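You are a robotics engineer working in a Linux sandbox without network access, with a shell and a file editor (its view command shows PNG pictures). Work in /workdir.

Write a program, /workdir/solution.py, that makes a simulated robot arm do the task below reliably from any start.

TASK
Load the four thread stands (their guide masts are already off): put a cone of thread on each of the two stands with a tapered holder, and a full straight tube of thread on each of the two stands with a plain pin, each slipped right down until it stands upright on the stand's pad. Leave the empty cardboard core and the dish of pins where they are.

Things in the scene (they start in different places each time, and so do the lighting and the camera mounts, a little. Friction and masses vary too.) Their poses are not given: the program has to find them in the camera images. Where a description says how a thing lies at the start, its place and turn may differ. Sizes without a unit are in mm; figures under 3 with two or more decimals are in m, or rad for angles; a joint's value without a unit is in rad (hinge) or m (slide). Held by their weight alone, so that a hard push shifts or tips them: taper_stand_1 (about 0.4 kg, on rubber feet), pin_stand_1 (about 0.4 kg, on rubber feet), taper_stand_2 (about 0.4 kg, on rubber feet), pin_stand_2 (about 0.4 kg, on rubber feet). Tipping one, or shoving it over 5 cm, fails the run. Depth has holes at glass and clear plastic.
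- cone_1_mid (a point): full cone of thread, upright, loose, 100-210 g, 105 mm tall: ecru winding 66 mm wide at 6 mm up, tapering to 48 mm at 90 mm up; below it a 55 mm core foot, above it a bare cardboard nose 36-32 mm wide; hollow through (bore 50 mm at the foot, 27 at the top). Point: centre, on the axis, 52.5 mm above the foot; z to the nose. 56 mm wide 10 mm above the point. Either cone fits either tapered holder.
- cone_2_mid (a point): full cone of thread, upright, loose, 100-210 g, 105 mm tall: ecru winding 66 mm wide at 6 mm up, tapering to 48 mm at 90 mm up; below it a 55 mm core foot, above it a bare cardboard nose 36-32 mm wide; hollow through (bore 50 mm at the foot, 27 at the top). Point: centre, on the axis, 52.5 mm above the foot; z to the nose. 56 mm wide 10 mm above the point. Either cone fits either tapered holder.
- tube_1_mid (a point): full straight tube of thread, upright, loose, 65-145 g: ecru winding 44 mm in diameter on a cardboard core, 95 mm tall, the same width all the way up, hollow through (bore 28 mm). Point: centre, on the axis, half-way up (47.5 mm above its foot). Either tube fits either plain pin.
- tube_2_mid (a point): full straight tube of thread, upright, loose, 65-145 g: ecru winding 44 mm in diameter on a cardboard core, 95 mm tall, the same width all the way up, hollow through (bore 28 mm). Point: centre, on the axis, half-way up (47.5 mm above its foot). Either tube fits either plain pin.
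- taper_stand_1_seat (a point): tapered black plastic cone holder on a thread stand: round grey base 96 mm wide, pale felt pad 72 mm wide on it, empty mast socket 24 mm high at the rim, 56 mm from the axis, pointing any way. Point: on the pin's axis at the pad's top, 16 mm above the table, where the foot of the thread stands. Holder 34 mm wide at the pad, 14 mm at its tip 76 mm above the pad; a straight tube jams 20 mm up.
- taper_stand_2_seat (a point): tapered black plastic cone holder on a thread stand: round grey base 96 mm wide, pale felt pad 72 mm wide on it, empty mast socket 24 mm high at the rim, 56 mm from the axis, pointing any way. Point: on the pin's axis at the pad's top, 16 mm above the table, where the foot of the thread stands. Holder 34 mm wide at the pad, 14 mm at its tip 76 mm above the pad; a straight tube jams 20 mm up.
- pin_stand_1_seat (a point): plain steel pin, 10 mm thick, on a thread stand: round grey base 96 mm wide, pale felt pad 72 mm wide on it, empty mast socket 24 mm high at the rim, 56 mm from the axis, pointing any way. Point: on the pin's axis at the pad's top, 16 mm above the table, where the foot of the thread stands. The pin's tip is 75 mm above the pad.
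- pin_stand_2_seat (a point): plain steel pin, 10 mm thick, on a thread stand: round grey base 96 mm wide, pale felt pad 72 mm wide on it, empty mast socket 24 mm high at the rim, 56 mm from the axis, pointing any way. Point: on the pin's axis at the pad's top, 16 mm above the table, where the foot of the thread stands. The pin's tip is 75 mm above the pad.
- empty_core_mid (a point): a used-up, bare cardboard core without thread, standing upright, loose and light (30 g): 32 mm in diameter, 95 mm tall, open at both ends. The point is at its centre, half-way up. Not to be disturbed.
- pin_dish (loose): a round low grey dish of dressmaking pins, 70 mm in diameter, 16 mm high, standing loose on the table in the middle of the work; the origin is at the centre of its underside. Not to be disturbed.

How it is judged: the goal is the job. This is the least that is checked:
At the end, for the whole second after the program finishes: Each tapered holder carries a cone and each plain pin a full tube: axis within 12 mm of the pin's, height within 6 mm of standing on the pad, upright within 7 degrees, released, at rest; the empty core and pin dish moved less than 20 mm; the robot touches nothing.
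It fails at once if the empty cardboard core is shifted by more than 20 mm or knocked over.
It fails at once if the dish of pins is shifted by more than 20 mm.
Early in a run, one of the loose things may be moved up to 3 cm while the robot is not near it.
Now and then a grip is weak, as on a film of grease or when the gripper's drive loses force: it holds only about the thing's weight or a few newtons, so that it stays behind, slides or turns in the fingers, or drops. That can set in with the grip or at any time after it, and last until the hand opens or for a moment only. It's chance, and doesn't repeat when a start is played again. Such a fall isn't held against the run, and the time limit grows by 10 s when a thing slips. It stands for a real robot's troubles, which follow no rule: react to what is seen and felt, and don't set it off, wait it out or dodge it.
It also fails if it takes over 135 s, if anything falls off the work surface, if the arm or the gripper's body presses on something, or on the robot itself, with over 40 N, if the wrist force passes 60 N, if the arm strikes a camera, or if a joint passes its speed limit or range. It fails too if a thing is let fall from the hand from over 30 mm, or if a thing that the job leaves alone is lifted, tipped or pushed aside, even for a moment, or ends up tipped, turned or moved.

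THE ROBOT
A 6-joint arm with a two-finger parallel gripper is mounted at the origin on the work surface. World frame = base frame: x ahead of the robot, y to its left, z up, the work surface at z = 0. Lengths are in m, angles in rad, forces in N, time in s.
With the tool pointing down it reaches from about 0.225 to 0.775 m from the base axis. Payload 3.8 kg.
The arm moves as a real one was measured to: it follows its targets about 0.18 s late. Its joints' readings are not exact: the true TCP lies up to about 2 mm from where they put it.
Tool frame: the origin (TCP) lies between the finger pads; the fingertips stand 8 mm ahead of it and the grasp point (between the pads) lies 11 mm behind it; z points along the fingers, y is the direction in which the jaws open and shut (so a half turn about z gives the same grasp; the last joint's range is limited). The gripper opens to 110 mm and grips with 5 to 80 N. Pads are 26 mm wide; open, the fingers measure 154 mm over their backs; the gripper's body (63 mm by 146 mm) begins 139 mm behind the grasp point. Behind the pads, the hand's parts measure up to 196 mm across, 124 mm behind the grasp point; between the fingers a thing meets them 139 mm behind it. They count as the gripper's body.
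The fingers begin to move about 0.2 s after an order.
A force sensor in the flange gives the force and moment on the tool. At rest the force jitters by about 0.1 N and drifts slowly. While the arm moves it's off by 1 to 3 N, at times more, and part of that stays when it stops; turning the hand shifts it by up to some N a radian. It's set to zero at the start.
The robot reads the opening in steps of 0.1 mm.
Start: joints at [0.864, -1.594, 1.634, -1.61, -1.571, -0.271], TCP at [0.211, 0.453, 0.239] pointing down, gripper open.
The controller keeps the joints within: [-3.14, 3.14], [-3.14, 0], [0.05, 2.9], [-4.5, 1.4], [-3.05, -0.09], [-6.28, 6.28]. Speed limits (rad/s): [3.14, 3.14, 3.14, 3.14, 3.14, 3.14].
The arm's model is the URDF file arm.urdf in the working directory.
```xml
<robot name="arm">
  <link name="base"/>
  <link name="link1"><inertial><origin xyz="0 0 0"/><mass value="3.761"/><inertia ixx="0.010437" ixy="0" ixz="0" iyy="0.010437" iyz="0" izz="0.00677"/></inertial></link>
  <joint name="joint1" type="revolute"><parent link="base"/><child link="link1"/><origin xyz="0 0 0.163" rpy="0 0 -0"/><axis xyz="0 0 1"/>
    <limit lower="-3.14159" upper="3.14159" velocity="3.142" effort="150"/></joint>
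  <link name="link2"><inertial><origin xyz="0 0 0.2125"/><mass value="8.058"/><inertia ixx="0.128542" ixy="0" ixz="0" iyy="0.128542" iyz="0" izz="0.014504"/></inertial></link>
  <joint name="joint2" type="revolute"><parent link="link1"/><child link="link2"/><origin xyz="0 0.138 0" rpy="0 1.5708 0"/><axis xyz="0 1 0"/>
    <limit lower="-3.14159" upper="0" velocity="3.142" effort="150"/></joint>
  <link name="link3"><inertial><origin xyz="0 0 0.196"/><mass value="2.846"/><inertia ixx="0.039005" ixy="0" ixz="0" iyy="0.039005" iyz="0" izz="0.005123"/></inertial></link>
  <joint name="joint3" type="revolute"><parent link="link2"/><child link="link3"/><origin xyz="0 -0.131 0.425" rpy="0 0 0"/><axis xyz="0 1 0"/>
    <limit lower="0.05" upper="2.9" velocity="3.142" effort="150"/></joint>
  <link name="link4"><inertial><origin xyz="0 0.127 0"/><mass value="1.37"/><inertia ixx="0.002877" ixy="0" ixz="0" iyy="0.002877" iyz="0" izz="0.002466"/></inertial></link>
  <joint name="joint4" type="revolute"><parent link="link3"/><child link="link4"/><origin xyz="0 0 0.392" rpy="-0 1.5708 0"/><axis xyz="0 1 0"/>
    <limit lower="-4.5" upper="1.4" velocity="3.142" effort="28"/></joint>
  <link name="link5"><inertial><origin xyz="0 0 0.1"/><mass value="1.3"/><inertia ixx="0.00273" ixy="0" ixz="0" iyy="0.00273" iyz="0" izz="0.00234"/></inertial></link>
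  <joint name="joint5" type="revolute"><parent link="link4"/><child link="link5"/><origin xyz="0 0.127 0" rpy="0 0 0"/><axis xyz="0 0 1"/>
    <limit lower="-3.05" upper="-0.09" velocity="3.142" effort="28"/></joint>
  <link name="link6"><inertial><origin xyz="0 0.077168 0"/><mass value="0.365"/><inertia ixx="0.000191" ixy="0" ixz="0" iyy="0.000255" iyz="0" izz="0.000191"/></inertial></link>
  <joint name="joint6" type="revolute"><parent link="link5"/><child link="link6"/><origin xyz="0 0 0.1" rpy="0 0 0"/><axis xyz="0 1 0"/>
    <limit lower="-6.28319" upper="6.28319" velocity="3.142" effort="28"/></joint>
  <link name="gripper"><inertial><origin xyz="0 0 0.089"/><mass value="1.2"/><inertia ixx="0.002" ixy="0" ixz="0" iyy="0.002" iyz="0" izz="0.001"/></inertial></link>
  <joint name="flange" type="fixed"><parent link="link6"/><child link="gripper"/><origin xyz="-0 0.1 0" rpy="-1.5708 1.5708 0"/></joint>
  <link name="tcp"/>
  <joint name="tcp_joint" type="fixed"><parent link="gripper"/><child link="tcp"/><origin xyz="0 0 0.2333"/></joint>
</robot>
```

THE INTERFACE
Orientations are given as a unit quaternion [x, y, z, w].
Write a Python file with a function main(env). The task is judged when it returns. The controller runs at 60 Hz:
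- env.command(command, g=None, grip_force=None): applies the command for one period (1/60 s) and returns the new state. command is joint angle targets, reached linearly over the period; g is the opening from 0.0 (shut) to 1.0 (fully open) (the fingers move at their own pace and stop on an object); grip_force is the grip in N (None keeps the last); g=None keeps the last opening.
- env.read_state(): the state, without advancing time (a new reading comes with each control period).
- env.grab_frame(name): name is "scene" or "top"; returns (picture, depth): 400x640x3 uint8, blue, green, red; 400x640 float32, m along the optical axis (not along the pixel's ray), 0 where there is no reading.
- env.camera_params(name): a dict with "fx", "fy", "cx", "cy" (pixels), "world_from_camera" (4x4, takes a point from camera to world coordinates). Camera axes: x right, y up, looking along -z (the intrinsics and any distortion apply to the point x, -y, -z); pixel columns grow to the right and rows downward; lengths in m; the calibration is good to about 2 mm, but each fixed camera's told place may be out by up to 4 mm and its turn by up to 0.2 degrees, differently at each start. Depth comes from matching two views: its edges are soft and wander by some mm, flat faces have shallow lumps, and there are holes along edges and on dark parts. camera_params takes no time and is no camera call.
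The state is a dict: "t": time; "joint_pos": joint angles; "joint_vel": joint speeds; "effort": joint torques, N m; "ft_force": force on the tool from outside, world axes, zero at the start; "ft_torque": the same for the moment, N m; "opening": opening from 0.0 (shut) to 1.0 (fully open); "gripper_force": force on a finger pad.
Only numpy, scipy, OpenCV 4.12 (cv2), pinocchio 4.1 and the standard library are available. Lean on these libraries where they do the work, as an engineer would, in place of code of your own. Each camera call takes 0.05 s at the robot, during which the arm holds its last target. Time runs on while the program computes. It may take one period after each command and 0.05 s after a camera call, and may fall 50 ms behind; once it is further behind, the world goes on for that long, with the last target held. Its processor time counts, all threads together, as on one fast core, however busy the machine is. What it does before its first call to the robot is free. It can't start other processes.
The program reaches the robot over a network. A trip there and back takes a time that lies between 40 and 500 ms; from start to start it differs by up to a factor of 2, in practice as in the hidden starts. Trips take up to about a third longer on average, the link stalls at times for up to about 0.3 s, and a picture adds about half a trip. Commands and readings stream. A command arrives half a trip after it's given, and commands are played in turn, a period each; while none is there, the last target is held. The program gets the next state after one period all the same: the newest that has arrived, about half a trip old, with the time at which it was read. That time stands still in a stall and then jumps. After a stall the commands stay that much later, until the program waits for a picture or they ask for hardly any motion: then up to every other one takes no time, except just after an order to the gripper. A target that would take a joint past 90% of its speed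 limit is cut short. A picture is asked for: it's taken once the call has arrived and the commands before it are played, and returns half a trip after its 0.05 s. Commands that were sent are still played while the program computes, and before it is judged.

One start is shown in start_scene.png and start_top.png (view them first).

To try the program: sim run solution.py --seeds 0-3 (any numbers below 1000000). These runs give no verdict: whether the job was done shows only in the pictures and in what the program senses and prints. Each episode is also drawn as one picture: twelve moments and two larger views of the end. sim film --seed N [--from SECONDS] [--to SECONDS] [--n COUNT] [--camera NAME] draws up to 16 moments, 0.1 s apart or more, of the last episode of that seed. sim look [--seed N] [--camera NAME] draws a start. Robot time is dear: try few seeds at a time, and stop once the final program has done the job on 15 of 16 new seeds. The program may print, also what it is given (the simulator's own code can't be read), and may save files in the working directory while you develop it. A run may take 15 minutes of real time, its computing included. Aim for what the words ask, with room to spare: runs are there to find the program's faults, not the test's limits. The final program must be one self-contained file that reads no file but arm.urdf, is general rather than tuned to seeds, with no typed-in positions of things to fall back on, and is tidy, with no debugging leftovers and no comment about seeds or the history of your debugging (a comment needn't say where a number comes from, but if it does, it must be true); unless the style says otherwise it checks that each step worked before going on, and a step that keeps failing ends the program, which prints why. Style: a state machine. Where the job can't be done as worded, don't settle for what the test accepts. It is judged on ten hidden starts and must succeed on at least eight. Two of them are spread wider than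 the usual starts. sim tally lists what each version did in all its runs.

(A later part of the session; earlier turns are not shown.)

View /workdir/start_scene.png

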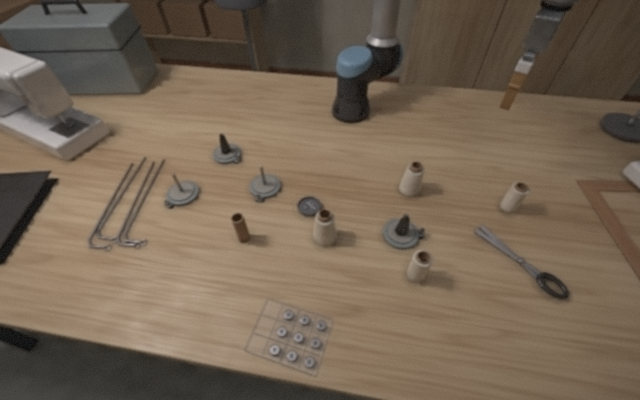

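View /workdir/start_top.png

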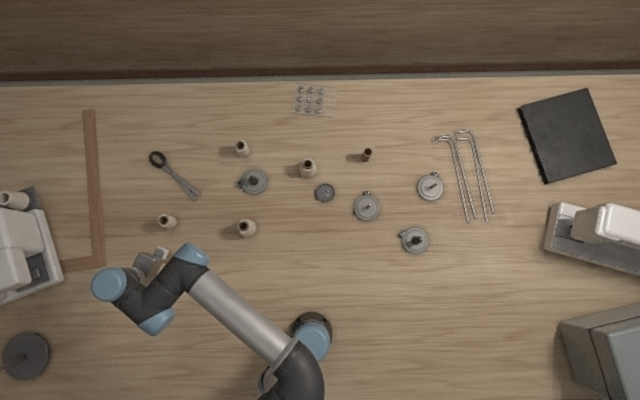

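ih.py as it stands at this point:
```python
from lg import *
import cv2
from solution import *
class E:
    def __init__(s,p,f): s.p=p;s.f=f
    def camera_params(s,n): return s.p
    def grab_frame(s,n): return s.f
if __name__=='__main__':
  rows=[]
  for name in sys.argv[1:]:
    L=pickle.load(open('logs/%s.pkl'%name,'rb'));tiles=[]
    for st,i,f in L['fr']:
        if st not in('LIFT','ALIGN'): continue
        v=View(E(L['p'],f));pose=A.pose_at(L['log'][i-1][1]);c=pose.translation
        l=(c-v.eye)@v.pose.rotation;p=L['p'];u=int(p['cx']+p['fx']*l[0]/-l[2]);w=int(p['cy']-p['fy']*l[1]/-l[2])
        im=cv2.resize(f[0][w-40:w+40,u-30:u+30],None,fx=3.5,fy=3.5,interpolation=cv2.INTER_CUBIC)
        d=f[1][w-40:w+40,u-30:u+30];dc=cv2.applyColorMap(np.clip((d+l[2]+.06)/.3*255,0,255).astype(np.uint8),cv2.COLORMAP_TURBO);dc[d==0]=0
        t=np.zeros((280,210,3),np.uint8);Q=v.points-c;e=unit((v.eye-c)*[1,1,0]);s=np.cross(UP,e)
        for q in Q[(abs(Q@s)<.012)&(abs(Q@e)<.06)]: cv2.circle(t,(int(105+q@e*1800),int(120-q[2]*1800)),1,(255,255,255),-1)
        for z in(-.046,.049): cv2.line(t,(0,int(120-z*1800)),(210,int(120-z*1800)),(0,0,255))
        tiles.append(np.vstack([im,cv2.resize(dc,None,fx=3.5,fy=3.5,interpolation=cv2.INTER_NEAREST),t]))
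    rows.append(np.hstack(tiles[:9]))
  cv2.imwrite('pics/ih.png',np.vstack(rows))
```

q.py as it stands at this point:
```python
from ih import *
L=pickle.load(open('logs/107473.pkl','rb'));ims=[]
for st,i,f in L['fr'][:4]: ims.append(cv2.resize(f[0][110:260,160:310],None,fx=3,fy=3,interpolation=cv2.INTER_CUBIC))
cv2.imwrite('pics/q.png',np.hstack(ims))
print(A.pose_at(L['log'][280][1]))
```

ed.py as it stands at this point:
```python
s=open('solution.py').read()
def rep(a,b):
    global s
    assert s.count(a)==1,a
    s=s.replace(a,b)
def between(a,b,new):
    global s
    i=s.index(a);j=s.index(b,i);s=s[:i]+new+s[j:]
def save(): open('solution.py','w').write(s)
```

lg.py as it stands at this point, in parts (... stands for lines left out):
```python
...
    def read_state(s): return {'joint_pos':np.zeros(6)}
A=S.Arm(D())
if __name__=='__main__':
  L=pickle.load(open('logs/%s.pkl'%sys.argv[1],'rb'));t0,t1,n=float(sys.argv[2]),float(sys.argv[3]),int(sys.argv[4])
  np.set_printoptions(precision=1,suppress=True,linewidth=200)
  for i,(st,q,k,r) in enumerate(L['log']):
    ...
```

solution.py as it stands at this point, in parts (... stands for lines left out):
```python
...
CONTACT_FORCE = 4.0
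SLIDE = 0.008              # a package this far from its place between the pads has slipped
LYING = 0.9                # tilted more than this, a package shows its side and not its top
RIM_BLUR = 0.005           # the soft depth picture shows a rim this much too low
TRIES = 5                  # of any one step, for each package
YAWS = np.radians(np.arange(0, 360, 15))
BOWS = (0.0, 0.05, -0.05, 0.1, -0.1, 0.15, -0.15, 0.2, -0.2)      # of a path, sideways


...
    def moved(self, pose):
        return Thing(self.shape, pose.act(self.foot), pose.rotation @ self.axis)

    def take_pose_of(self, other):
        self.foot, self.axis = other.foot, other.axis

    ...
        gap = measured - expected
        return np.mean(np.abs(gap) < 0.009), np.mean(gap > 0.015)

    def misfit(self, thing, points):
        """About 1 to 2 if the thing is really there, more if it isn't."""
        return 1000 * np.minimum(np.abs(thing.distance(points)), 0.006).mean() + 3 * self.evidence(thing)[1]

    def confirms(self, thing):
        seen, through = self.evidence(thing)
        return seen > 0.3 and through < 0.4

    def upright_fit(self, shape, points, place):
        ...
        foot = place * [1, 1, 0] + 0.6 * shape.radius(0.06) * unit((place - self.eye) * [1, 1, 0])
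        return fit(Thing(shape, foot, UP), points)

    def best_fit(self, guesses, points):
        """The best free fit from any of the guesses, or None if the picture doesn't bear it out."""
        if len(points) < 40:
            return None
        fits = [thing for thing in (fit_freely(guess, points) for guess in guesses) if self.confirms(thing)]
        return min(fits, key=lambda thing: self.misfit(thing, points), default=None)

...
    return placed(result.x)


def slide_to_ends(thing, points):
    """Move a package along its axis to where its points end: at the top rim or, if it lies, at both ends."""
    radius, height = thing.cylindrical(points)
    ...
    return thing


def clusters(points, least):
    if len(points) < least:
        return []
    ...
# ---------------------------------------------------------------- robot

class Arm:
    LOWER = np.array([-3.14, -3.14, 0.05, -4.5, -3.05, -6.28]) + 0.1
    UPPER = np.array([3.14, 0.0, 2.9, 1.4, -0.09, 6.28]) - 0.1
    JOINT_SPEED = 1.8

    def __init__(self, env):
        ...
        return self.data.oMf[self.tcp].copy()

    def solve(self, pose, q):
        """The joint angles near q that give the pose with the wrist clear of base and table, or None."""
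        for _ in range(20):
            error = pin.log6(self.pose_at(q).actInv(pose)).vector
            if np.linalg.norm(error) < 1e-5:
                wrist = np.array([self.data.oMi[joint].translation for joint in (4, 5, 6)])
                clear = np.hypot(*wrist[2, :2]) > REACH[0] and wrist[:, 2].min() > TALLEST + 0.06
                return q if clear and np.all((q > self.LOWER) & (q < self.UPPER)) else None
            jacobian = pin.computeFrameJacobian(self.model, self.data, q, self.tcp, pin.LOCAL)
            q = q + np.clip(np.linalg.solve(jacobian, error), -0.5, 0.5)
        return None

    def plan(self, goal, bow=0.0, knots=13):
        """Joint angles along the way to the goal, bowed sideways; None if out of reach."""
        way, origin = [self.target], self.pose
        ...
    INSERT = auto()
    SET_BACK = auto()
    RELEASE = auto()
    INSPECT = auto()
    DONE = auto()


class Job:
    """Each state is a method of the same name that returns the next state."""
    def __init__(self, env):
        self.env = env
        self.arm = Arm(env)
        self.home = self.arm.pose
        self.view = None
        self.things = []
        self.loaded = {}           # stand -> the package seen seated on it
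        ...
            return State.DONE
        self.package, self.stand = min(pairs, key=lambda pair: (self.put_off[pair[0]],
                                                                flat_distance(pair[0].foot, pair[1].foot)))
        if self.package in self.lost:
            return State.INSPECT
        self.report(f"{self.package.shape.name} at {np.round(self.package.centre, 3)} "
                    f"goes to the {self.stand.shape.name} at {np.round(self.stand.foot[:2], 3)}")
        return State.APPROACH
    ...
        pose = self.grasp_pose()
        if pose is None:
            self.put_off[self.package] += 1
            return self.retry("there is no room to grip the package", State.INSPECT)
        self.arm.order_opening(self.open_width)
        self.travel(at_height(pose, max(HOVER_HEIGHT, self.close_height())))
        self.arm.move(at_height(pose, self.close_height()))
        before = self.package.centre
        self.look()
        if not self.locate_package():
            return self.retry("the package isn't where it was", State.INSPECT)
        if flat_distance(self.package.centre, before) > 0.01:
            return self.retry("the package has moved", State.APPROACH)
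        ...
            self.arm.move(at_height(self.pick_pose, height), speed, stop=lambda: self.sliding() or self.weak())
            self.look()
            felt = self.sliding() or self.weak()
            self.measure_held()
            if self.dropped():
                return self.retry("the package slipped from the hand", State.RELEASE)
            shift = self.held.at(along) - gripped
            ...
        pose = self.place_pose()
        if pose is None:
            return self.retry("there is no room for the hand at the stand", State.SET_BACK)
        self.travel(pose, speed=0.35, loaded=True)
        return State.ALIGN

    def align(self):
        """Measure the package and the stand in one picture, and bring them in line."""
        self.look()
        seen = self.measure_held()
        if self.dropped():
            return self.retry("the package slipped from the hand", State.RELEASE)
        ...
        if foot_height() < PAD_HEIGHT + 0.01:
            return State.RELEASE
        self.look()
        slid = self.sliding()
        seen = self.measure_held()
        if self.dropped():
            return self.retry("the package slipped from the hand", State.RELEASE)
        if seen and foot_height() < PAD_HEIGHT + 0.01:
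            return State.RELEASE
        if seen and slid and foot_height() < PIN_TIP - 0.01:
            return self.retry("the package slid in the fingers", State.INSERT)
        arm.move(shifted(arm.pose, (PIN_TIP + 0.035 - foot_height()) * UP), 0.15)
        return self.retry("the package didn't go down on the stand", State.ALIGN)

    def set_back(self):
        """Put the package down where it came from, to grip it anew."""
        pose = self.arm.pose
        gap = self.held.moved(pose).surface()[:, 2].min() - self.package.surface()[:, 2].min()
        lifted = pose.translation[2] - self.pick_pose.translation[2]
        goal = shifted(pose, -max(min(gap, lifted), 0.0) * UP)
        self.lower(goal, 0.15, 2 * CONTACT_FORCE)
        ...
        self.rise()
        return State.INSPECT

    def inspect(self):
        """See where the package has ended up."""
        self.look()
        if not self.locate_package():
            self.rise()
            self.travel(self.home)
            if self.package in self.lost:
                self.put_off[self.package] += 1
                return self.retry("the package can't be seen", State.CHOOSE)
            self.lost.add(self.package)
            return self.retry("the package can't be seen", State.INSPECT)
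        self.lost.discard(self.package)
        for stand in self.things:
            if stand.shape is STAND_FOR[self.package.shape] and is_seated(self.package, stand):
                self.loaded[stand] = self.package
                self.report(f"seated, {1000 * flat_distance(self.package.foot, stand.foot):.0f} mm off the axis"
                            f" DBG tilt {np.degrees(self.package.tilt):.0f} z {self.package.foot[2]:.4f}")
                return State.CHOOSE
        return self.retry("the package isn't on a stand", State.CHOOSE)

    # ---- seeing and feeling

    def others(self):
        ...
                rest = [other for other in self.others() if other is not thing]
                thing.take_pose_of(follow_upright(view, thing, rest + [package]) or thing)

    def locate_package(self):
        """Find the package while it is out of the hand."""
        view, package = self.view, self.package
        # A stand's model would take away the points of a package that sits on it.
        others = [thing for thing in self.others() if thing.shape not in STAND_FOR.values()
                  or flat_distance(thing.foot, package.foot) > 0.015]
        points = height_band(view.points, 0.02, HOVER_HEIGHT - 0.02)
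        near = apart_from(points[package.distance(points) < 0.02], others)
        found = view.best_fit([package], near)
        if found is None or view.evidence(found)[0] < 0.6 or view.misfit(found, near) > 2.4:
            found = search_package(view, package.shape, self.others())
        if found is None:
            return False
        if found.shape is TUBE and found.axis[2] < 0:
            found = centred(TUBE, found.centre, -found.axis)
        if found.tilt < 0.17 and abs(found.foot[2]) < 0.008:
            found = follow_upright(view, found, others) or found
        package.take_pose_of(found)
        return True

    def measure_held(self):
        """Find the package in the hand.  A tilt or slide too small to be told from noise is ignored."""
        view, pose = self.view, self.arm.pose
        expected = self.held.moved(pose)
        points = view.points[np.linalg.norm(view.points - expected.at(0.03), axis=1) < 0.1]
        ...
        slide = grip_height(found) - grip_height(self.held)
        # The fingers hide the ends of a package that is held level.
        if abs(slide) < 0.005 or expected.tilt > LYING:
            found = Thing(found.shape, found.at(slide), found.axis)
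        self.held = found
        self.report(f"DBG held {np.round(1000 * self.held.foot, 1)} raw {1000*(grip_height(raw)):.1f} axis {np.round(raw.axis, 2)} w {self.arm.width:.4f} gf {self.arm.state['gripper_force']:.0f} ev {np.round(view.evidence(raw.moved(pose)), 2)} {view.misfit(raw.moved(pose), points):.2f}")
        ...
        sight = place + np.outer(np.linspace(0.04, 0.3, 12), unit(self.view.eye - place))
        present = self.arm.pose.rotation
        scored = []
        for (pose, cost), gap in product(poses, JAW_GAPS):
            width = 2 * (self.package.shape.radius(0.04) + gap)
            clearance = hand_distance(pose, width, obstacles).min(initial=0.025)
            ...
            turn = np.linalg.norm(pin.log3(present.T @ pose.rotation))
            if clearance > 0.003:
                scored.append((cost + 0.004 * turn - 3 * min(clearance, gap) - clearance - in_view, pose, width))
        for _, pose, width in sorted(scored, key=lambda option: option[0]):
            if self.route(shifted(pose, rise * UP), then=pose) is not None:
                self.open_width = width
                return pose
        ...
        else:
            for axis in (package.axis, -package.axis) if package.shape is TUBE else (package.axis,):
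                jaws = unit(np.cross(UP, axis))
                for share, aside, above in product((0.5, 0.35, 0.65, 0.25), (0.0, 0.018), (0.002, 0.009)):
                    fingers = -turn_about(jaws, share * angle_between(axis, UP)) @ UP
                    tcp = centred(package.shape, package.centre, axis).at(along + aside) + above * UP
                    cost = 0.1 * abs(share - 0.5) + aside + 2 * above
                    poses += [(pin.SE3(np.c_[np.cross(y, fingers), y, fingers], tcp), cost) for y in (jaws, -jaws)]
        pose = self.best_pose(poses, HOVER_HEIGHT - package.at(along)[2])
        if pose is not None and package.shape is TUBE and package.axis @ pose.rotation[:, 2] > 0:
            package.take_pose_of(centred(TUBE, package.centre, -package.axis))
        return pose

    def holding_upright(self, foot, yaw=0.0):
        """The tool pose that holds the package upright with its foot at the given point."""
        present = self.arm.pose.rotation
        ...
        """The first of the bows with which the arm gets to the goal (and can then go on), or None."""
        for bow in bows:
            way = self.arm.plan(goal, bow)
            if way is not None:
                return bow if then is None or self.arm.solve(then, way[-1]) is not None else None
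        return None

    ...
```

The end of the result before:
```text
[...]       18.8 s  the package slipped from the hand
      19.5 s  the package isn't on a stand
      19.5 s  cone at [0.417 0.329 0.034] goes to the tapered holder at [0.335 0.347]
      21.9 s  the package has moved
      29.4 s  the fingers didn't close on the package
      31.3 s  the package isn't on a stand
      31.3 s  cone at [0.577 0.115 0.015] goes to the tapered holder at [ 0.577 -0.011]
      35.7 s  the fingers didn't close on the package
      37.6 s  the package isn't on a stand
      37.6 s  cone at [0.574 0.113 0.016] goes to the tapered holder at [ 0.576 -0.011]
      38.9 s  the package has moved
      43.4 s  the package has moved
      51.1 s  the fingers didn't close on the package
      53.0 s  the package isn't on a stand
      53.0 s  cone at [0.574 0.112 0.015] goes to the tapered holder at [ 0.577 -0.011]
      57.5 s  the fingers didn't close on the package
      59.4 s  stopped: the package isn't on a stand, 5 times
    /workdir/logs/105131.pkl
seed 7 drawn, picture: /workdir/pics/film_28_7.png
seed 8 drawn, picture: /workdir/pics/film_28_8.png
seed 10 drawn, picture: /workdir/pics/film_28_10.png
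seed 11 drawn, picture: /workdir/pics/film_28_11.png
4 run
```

View /workdir/pics/film_28_11.png

```bash
cd /workdir; cat > q.py <<'E'
from ih import *
L=pickle.load(open('logs/%s.pkl'%sys.argv[1],'rb'));ims=[];x,y=int(sys.argv[2]),int(sys.argv[3])
for k,(st,i,f) in enumerate(L['fr'][:20]):
    im=cv2.resize(f[0][y:y+150,x:x+200],None,fx=2,fy=2,interpolation=cv2.INTER_CUBIC);im=cv2.convertScaleAbs(im,alpha=1.4)
    cv2.putText(im,'%d %s %.1f'%(k,st,L['log'][max(i-1,0)][3]['t']),(3,15),0,.5,(0,255,255));ims.append(im)
ims+=[ims[0]*0]*20
cv2.imwrite('pics/q%s.png'%sys.argv[1],np.vstack([np.hstack(ims[i*5:i*5+5]) for i in range(4)]))
E
python3 q.py 105131 290 150; python3 q.py 108705 190 130
```

View /workdir/pics/q105131.png

View /workdir/pics/q108705.png

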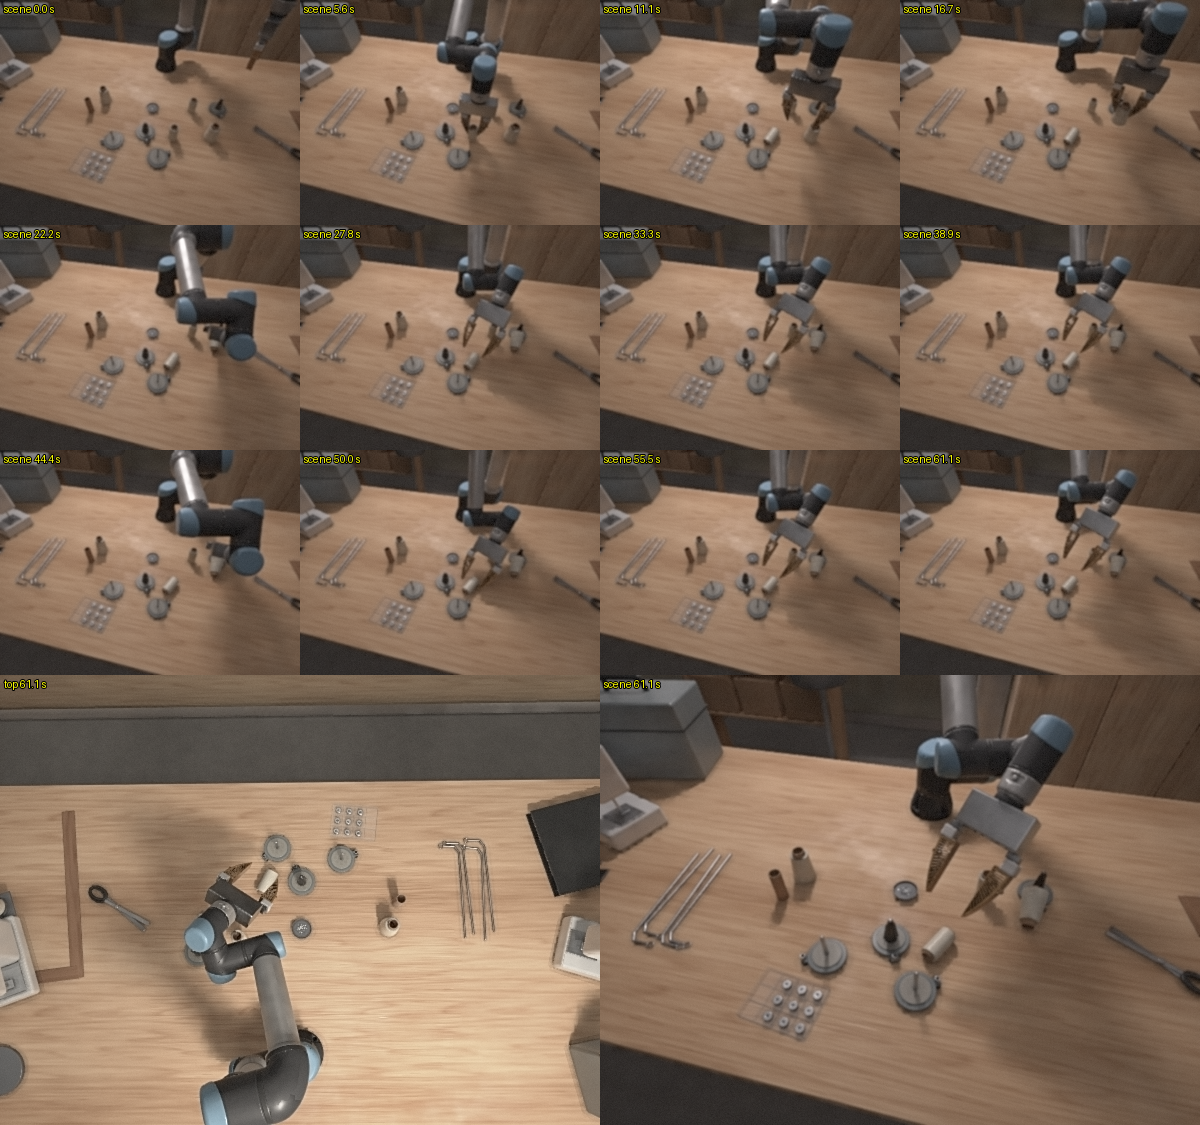

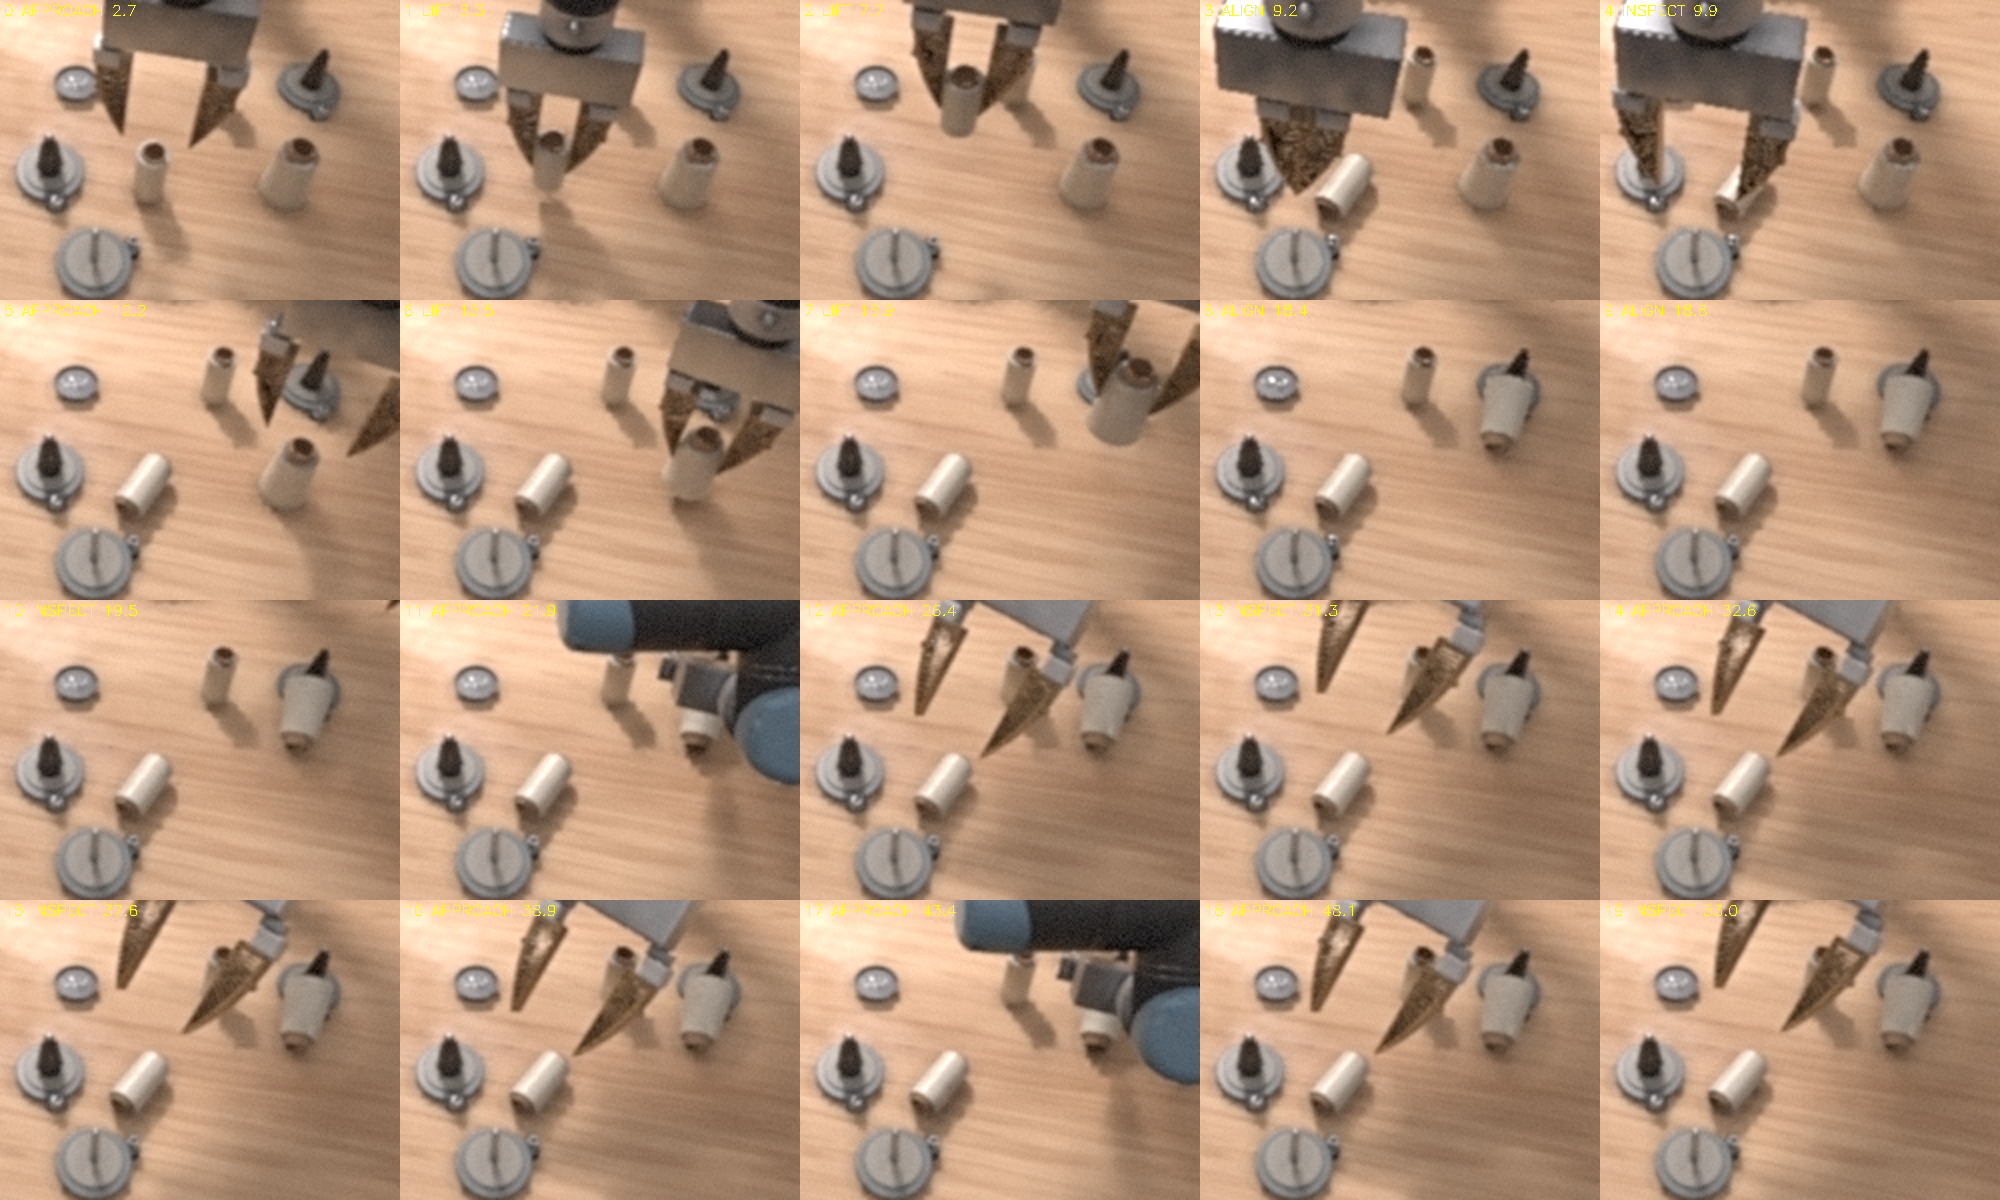

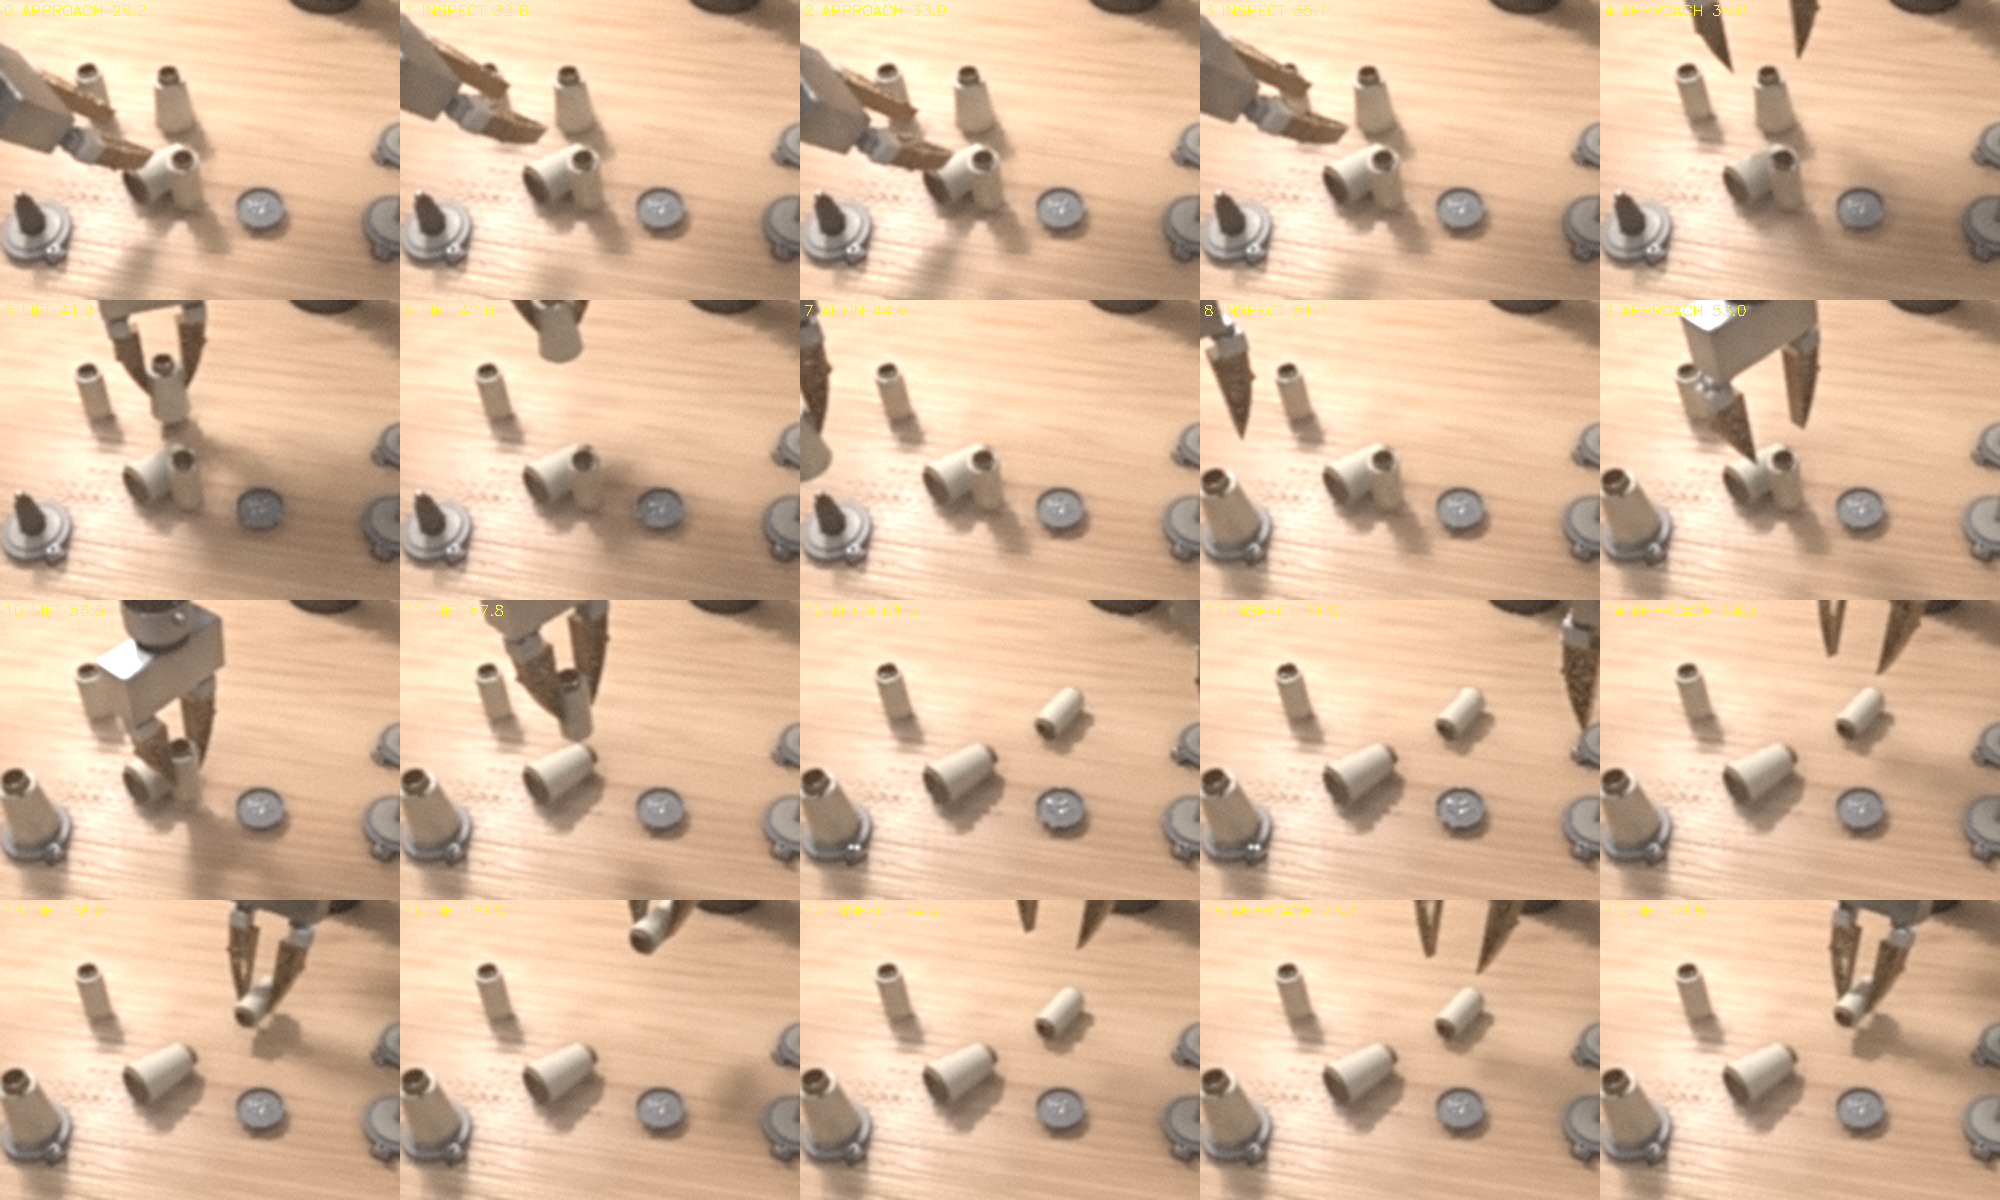

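```bash
cd /workdir; python3 - <<'E'
from ed import *
between("    def misfit(self","    def confirms",'''    def misfit(self, thing, points):
        """About 1 to 2 if the thing is really there, more if it isn't."""
        off_surface = np.minimum(np.abs(thing.distance(points)), 0.006).mean()
        in_table = max(-0.004 - thing.surface()[:, 2].min(), 0.0)
        return 1000 * off_surface + 200 * in_table + 3 * self.evidence(thing)[1]

''')
rep('''    def best_fit(self''','''    def slide_to_ends(self, thing, points):
        """Move a package along its axis: to its top rim or, if it lies, to where it fits best."""
        if thing.tilt < LYING:
            radius, height = thing.cylindrical(points)
            length = thing.shape.height
            rim = height[(radius < 0.018) & (height > length / 2) & (height < length + 0.04)]
            shift = np.percentile(rim, 90) + RIM_BLUR - length if len(rim) > 15 else 0.0
        else:
            shifts = np.linspace(-0.024, 0.024, 9)
            misfits = np.array([self.misfit(thing.slid(shift), points) for shift in shifts])
            shift = np.average(shifts, weights=np.exp((misfits.min() - misfits) / 0.1))
        return thing.slid(shift)

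    def free_fit(self, thing, points):
        for _ in range(2):
            thing = self.slide_to_ends(fit(thing, points, turn=True), points)
        return thing

    def best_fit(self''')
rep("(fit_freely(guess, points) for","(self.free_fit(guess, points) for")
between("def slide_to_ends(thing, points)","def clusters","")
rep('''    def take_pose_of(''','''    def slid(self, distance):
        return Thing(self.shape, self.at(distance), self.axis)

    def reversed(self):
        return Thing(self.shape, self.at(self.shape.height), -self.axis)

    def take_pose_of(''')
rep("package.take_pose_of(centred(TUBE, package.centre, -package.axis))","package.take_pose_of(package.reversed())")
rep("found = Thing(found.shape, found.at(slide), found.axis)","found = found.slid(slide)")
rep('''                wrist = np.array([self.data.oMi[joint].translation for joint in (4, 5, 6)])
                clear = np.hypot(*wrist[2, :2]) > REACH[0] and wrist[:, 2].min() > TALLEST + 0.06
                return q if clear and np.all''','''                return q if np.all''')
rep('''"""The joint angles near q that give the pose with the wrist clear of base and table, or None."""''','''"""The joint angles near q that give the pose, or None."""''')
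rep('''    def plan(self''','''    def comfortable(self, q):
        """Away from the joints' limits, and with the wrist clear of the base and the things on the table."""
        if q is None or np.any((q < self.LOWER + 0.1) | (q > self.UPPER - 0.1)):
            return False
        self.pose_at(q)
        wrist = np.array([self.data.oMi[joint].translation for joint in (4, 5, 6)])
        return np.hypot(*wrist[2, :2]) > REACH[0] and wrist[:, 2].min() > TALLEST + 0.06

    def plan(self''')
rep("-0.09, 6.28]) - 0.1","-0.09, 6.28]) - 0.05")
rep("-3.05, -6.28]) + 0.1","-3.05, -6.28]) + 0.05")
rep("JOINT_SPEED = 1.8","JOINT_SPEED = 2.1")
rep('''            if way is not None:
                return bow if then is None or self.arm.solve(then, way[-1]) is not None else None''','''            if way is not None and all(self.arm.comfortable(q) for q in way[2:]):
                return bow if then is None or self.arm.comfortable(self.arm.solve(then, way[-1])) else None''')
rep("product((0.5, 0.35, 0.65, 0.25),","product((0.5, 0.4, 0.62),")
rep("cost = 0.1 * abs(share - 0.5)","cost = 0.2 * abs(share - 0.5)")
between("        for (pose, cost), gap in product","        for _, pose, width in sorted",'''        for pose, cost in poses:
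            options = []
            for gap in JAW_GAPS:
                width = 2 * (self.package.shape.radius(0.04) + gap)
                clearance = hand_distance(pose, width, obstacles).min(initial=0.025)
                options.append((3 * min(clearance, gap) + clearance, clearance, width))
            room, clearance, width = max(options)
            in_view = hand_distance(pose, STROKE / 2, sight).min(initial=0.03)
            turn = np.linalg.norm(pin.log3(present.T @ pose.rotation))
            if clearance > 0.003:
                scored.append((cost + 0.004 * turn - room - in_view, pose, width))
''')
rep("self.route(shifted(pose, rise * UP), then=pose)","self.route(shifted(pose, rise * UP), BOWS[::3], then=pose)")
rep("BOWS = (0.0, 0.05, -0.05, 0.1, -0.1, 0.15, -0.15, 0.2, -0.2)      # of a path, sideways","BOWS = (0.0, 0.05, -0.05, 0.1, -0.1, 0.15, -0.15, 0.2, -0.2)      # how far a path may bend sideways")
rep("BOWS[::3]","(0.0, 0.15, -0.15)")
rep("    INSPECT = auto()\n","    INSPECT = auto()\n    SEARCH = auto()\n    JUDGE = auto()\n")
rep("        self.home = self.arm.pose\n","")
rep('''        if self.package in self.lost:
            return State.INSPECT
''','''        if self.package in self.lost:
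            return State.SEARCH
''')
rep('''            return self.retry("there is no room to grip the package", State.INSPECT)''','''            return self.retry("there is no room to grip the package", State.SEARCH)''')
rep('''        if not self.locate_package():
            return self.retry("the package isn't where it was", State.INSPECT)''','''        hidden = self.package.tilt > LYING and self.view.evidence(self.package)[1] < 0.25
        if not self.locate_package() and not hidden:
            return self.retry("the package isn't where it was", State.SEARCH)''')
between("    def inspect(self)","        for stand in self.things:\n            if stand.shape is STAND_FOR",'''    def inspect(self):
        """Look for the package where the hand left it."""
        self.look()
        return State.JUDGE if self.locate_package() else State.SEARCH

    def search(self):
        """Move the arm out of the view and look for the package everywhere."""
        self.rise()
        self.travel(self.parking_pose())
        self.look()
        found = search_package(self.view, self.package.shape, self.others())
        if found is None or (self.view.evidence(found)[0] < WELL_SEEN and not self.put_off[self.package]):
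            self.lost.add(self.package)
            self.put_off[self.package] += 1
            return self.retry("the package can't be seen properly", State.CHOOSE)
        self.lost.discard(self.package)
        self.adopt(found)
        return State.JUDGE

    def judge(self):
''')
between("    def locate_package","    def measure_held",'''    def locate_package(self):
        """Find the package at or near its last place while it is out of the hand."""
        view, package = self.view, self.package
        # A stand's model would take away points of a package that sits on it.
        others = [thing for thing in self.others() if flat_distance(thing.foot, package.foot) > 0.015]
        points = height_band(view.points, 0.02, HOVER_HEIGHT - 0.02)
        near = apart_from(points[package.distance(points) < 0.02], others)
        found = view.best_fit([package], near)
        if found is None or view.evidence(found)[0] < WELL_SEEN or view.misfit(found, near) > 2.4:
            found = follow_upright(view, package, others) if package.tilt == 0 else None
        if found is not None:
            self.adopt(found)
        return found is not None

    def adopt(self, found):
        """Take a fit as the package's pose.  One that stands on the table is known to be level."""
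        if found.shape is TUBE and found.axis[2] < 0:
            found = found.reversed()
        if found.tilt < 0.17 and abs(found.foot[2]) < 0.008:
            found = follow_upright(self.view, found, self.others()) or found
        self.package.take_pose_of(found)

''')
rep('''    def holding_upright(''','''    def parking_pose(self):
        """High, drawn back and pointing down, where the hand hides nothing from the camera."""
        pose = self.arm.pose
        rotation = turn_onto(pose.rotation[:, 2], -UP) @ pose.rotation
        return pin.SE3(rotation, 0.42 * unit(pose.translation * [1, 1, 0]) + 0.34 * UP)

    def holding_upright(''')
rep("RIM_BLUR =","WELL_SEEN = 0.6            # share of a package's near side that makes a fit trustworthy\nRIM_BLUR =")
rep('''        if seen and slid and foot_height() < PIN_TIP - 0.01:
            return self.retry("the package slid in the fingers", State.INSERT)''','''        in_line = flat_distance(arm.pose.act(self.held.foot), self.stand.foot) < 0.008
        if seen and slid and (in_line or foot_height() < PIN_TIP - 0.01):
            self.report("the package slid in the fingers")
            return State.INSERT''')
rep('''        self.measure_held()
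        return self.retry("the package isn't down yet", State.SET_BACK)''','''        slid = self.sliding()
        self.measure_held()
        return State.SET_BACK if slid else self.retry("the package isn't down yet", State.SET_BACK)''')
rep('''        """Put the package down where it came from, to grip it anew."""
''','''        """Put the package down where it came from, to grip it anew."""
        if self.dropped():
            return State.RELEASE
''')
rep('''        self.travel(pose, speed=0.35, loaded=True)''','''        self.travel(pose, speed=0.38, loaded=True)''')
save()
E
cat > t4.py <<'E'
from ih import *
import time
def run(name,ks,shape,hint):
  L=pickle.load(open('logs/%s.pkl'%name,'rb'))
  for k in ks:
    st,i,f=L['fr'][k];v=View(E(L['p'],f));r=L['log'][i-1];v.points=v.points[hand_distance(A.pose_at(r[1]),r[3]['opening']*.11,v.points)>.01]
    oth=[]
    for sh,x,y in hint:
        t=Thing(sh,np.array([x,y,0.]),UP);oth.append(follow_upright(v,t,[]) or t)
    v.points=v.points[flat_distance(v.points,c0)<rad]
    t=time.time();g=search_package(v,shape,oth)
    print(k,shape.name,g and (np.round(g.centre,3),np.round(g.axis,2),np.round(v.evidence(g),2)),'%.2f'%(time.time()-t))
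c0=np.array([.55,-.17,0]);rad=.1
run('108705',[0,1,4,5,7,8],CONE,[(TUBE,.561,-.128)]);run('108705',[12,13,14,17],CONE,[]);run('108705',[12,13],TUBE,[])
c0=np.array([.58,.12,0]);rad=.07
run('105131',[4,5,8,10],TUBE,[]);run('105131',[5,8,10],CONE,[])
c0=np.array([.41,.33,0]);rad=.1
run('105131',[8,9,10,11,12],CONE,[(TAPER_STAND,.335,.347)])
E
OMP_NUM_THREADS=1 python3 t4.py
```

```text
0 cone (array([ 0.535, -0.166,  0.029]), array([-0.73,  0.68, -0.08]), array([0.39, 0.  ])) 0.14
1 cone (array([ 0.54 , -0.169,  0.031]), array([-0.78,  0.63,  0.01]), array([0.45, 0.07])) 0.10
4 cone (array([ 0.54 , -0.168,  0.031]), array([-0.76,  0.65,  0.01]), array([0.44, 0.08])) 0.13
5 cone (array([ 0.54 , -0.17 ,  0.031]), array([-0.78,  0.62, -0.04]), array([0.45, 0.07])) 0.12
7 cone (array([ 0.54 , -0.168,  0.031]), array([-0.74,  0.67, -0.02]), array([0.42, 0.08])) 0.13
8 cone (array([ 0.541, -0.169,  0.031]), array([-0.77,  0.64, -0.01]), array([0.45, 0.07])) 0.14
12 cone (array([ 0.536, -0.169,  0.028]), array([-0.8 ,  0.59, -0.07]), array([0.93, 0.02])) 0.13
13 cone (array([ 0.534, -0.169,  0.028]), array([-0.84,  0.53, -0.07]), array([0.94, 0.  ])) 0.13
14 cone (array([ 0.535, -0.169,  0.028]), array([-0.84,  0.53, -0.09]), array([0.94, 0.01])) 0.12
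17 cone (array([ 0.534, -0.169,  0.028]), array([-0.85,  0.52, -0.1 ]), array([0.95, 0.01])) 0.14
12 tube (array([ 0.541, -0.168,  0.035]), array([-0.83,  0.52, -0.18]), array([0.94, 0.02])) 0.11
13 tube (array([ 0.54 , -0.168,  0.035]), array([-0.88,  0.45, -0.17]), array([0.99, 0.01])) 0.12
4 tube None 0.07
5 tube (array([0.584, 0.118, 0.021]), array([-0.92,  0.4 ,  0.02]), array([0.88, 0.04])) 0.11
8 tube (array([0.584, 0.119, 0.021]), array([-0.9 ,  0.44, -0.  ]), array([0.89, 0.04])) 0.12
10 tube (array([0.584, 0.118, 0.021]), array([ 0.92, -0.4 ,  0.01]), array([0.92, 0.03])) 0.10
5 cone None 0.12
8 cone None 0.12
10 cone None 0.11
8 cone (array([0.418, 0.329, 0.035]), array([ 0.96, -0.09, -0.27]), array([0.9 , 0.08])) 0.12
9 cone (array([0.417, 0.329, 0.034]), array([ 0.95, -0.15, -0.28]), array([0.91, 0.03])) 0.12
10 cone (array([0.417, 0.329, 0.035]), array([ 0.96, -0.09, -0.26]), array([0.88, 0.09])) 0.12
11 cone (array([0.417, 0.33 , 0.037]), array([ 0.92, -0.15, -0.36]), array([0.35, 0.  ])) 0.08
12 cone (array([0.418, 0.328, 0.034]), array([ 0.96, -0.1 , -0.25]), array([0.94, 0.03])) 0.14
```

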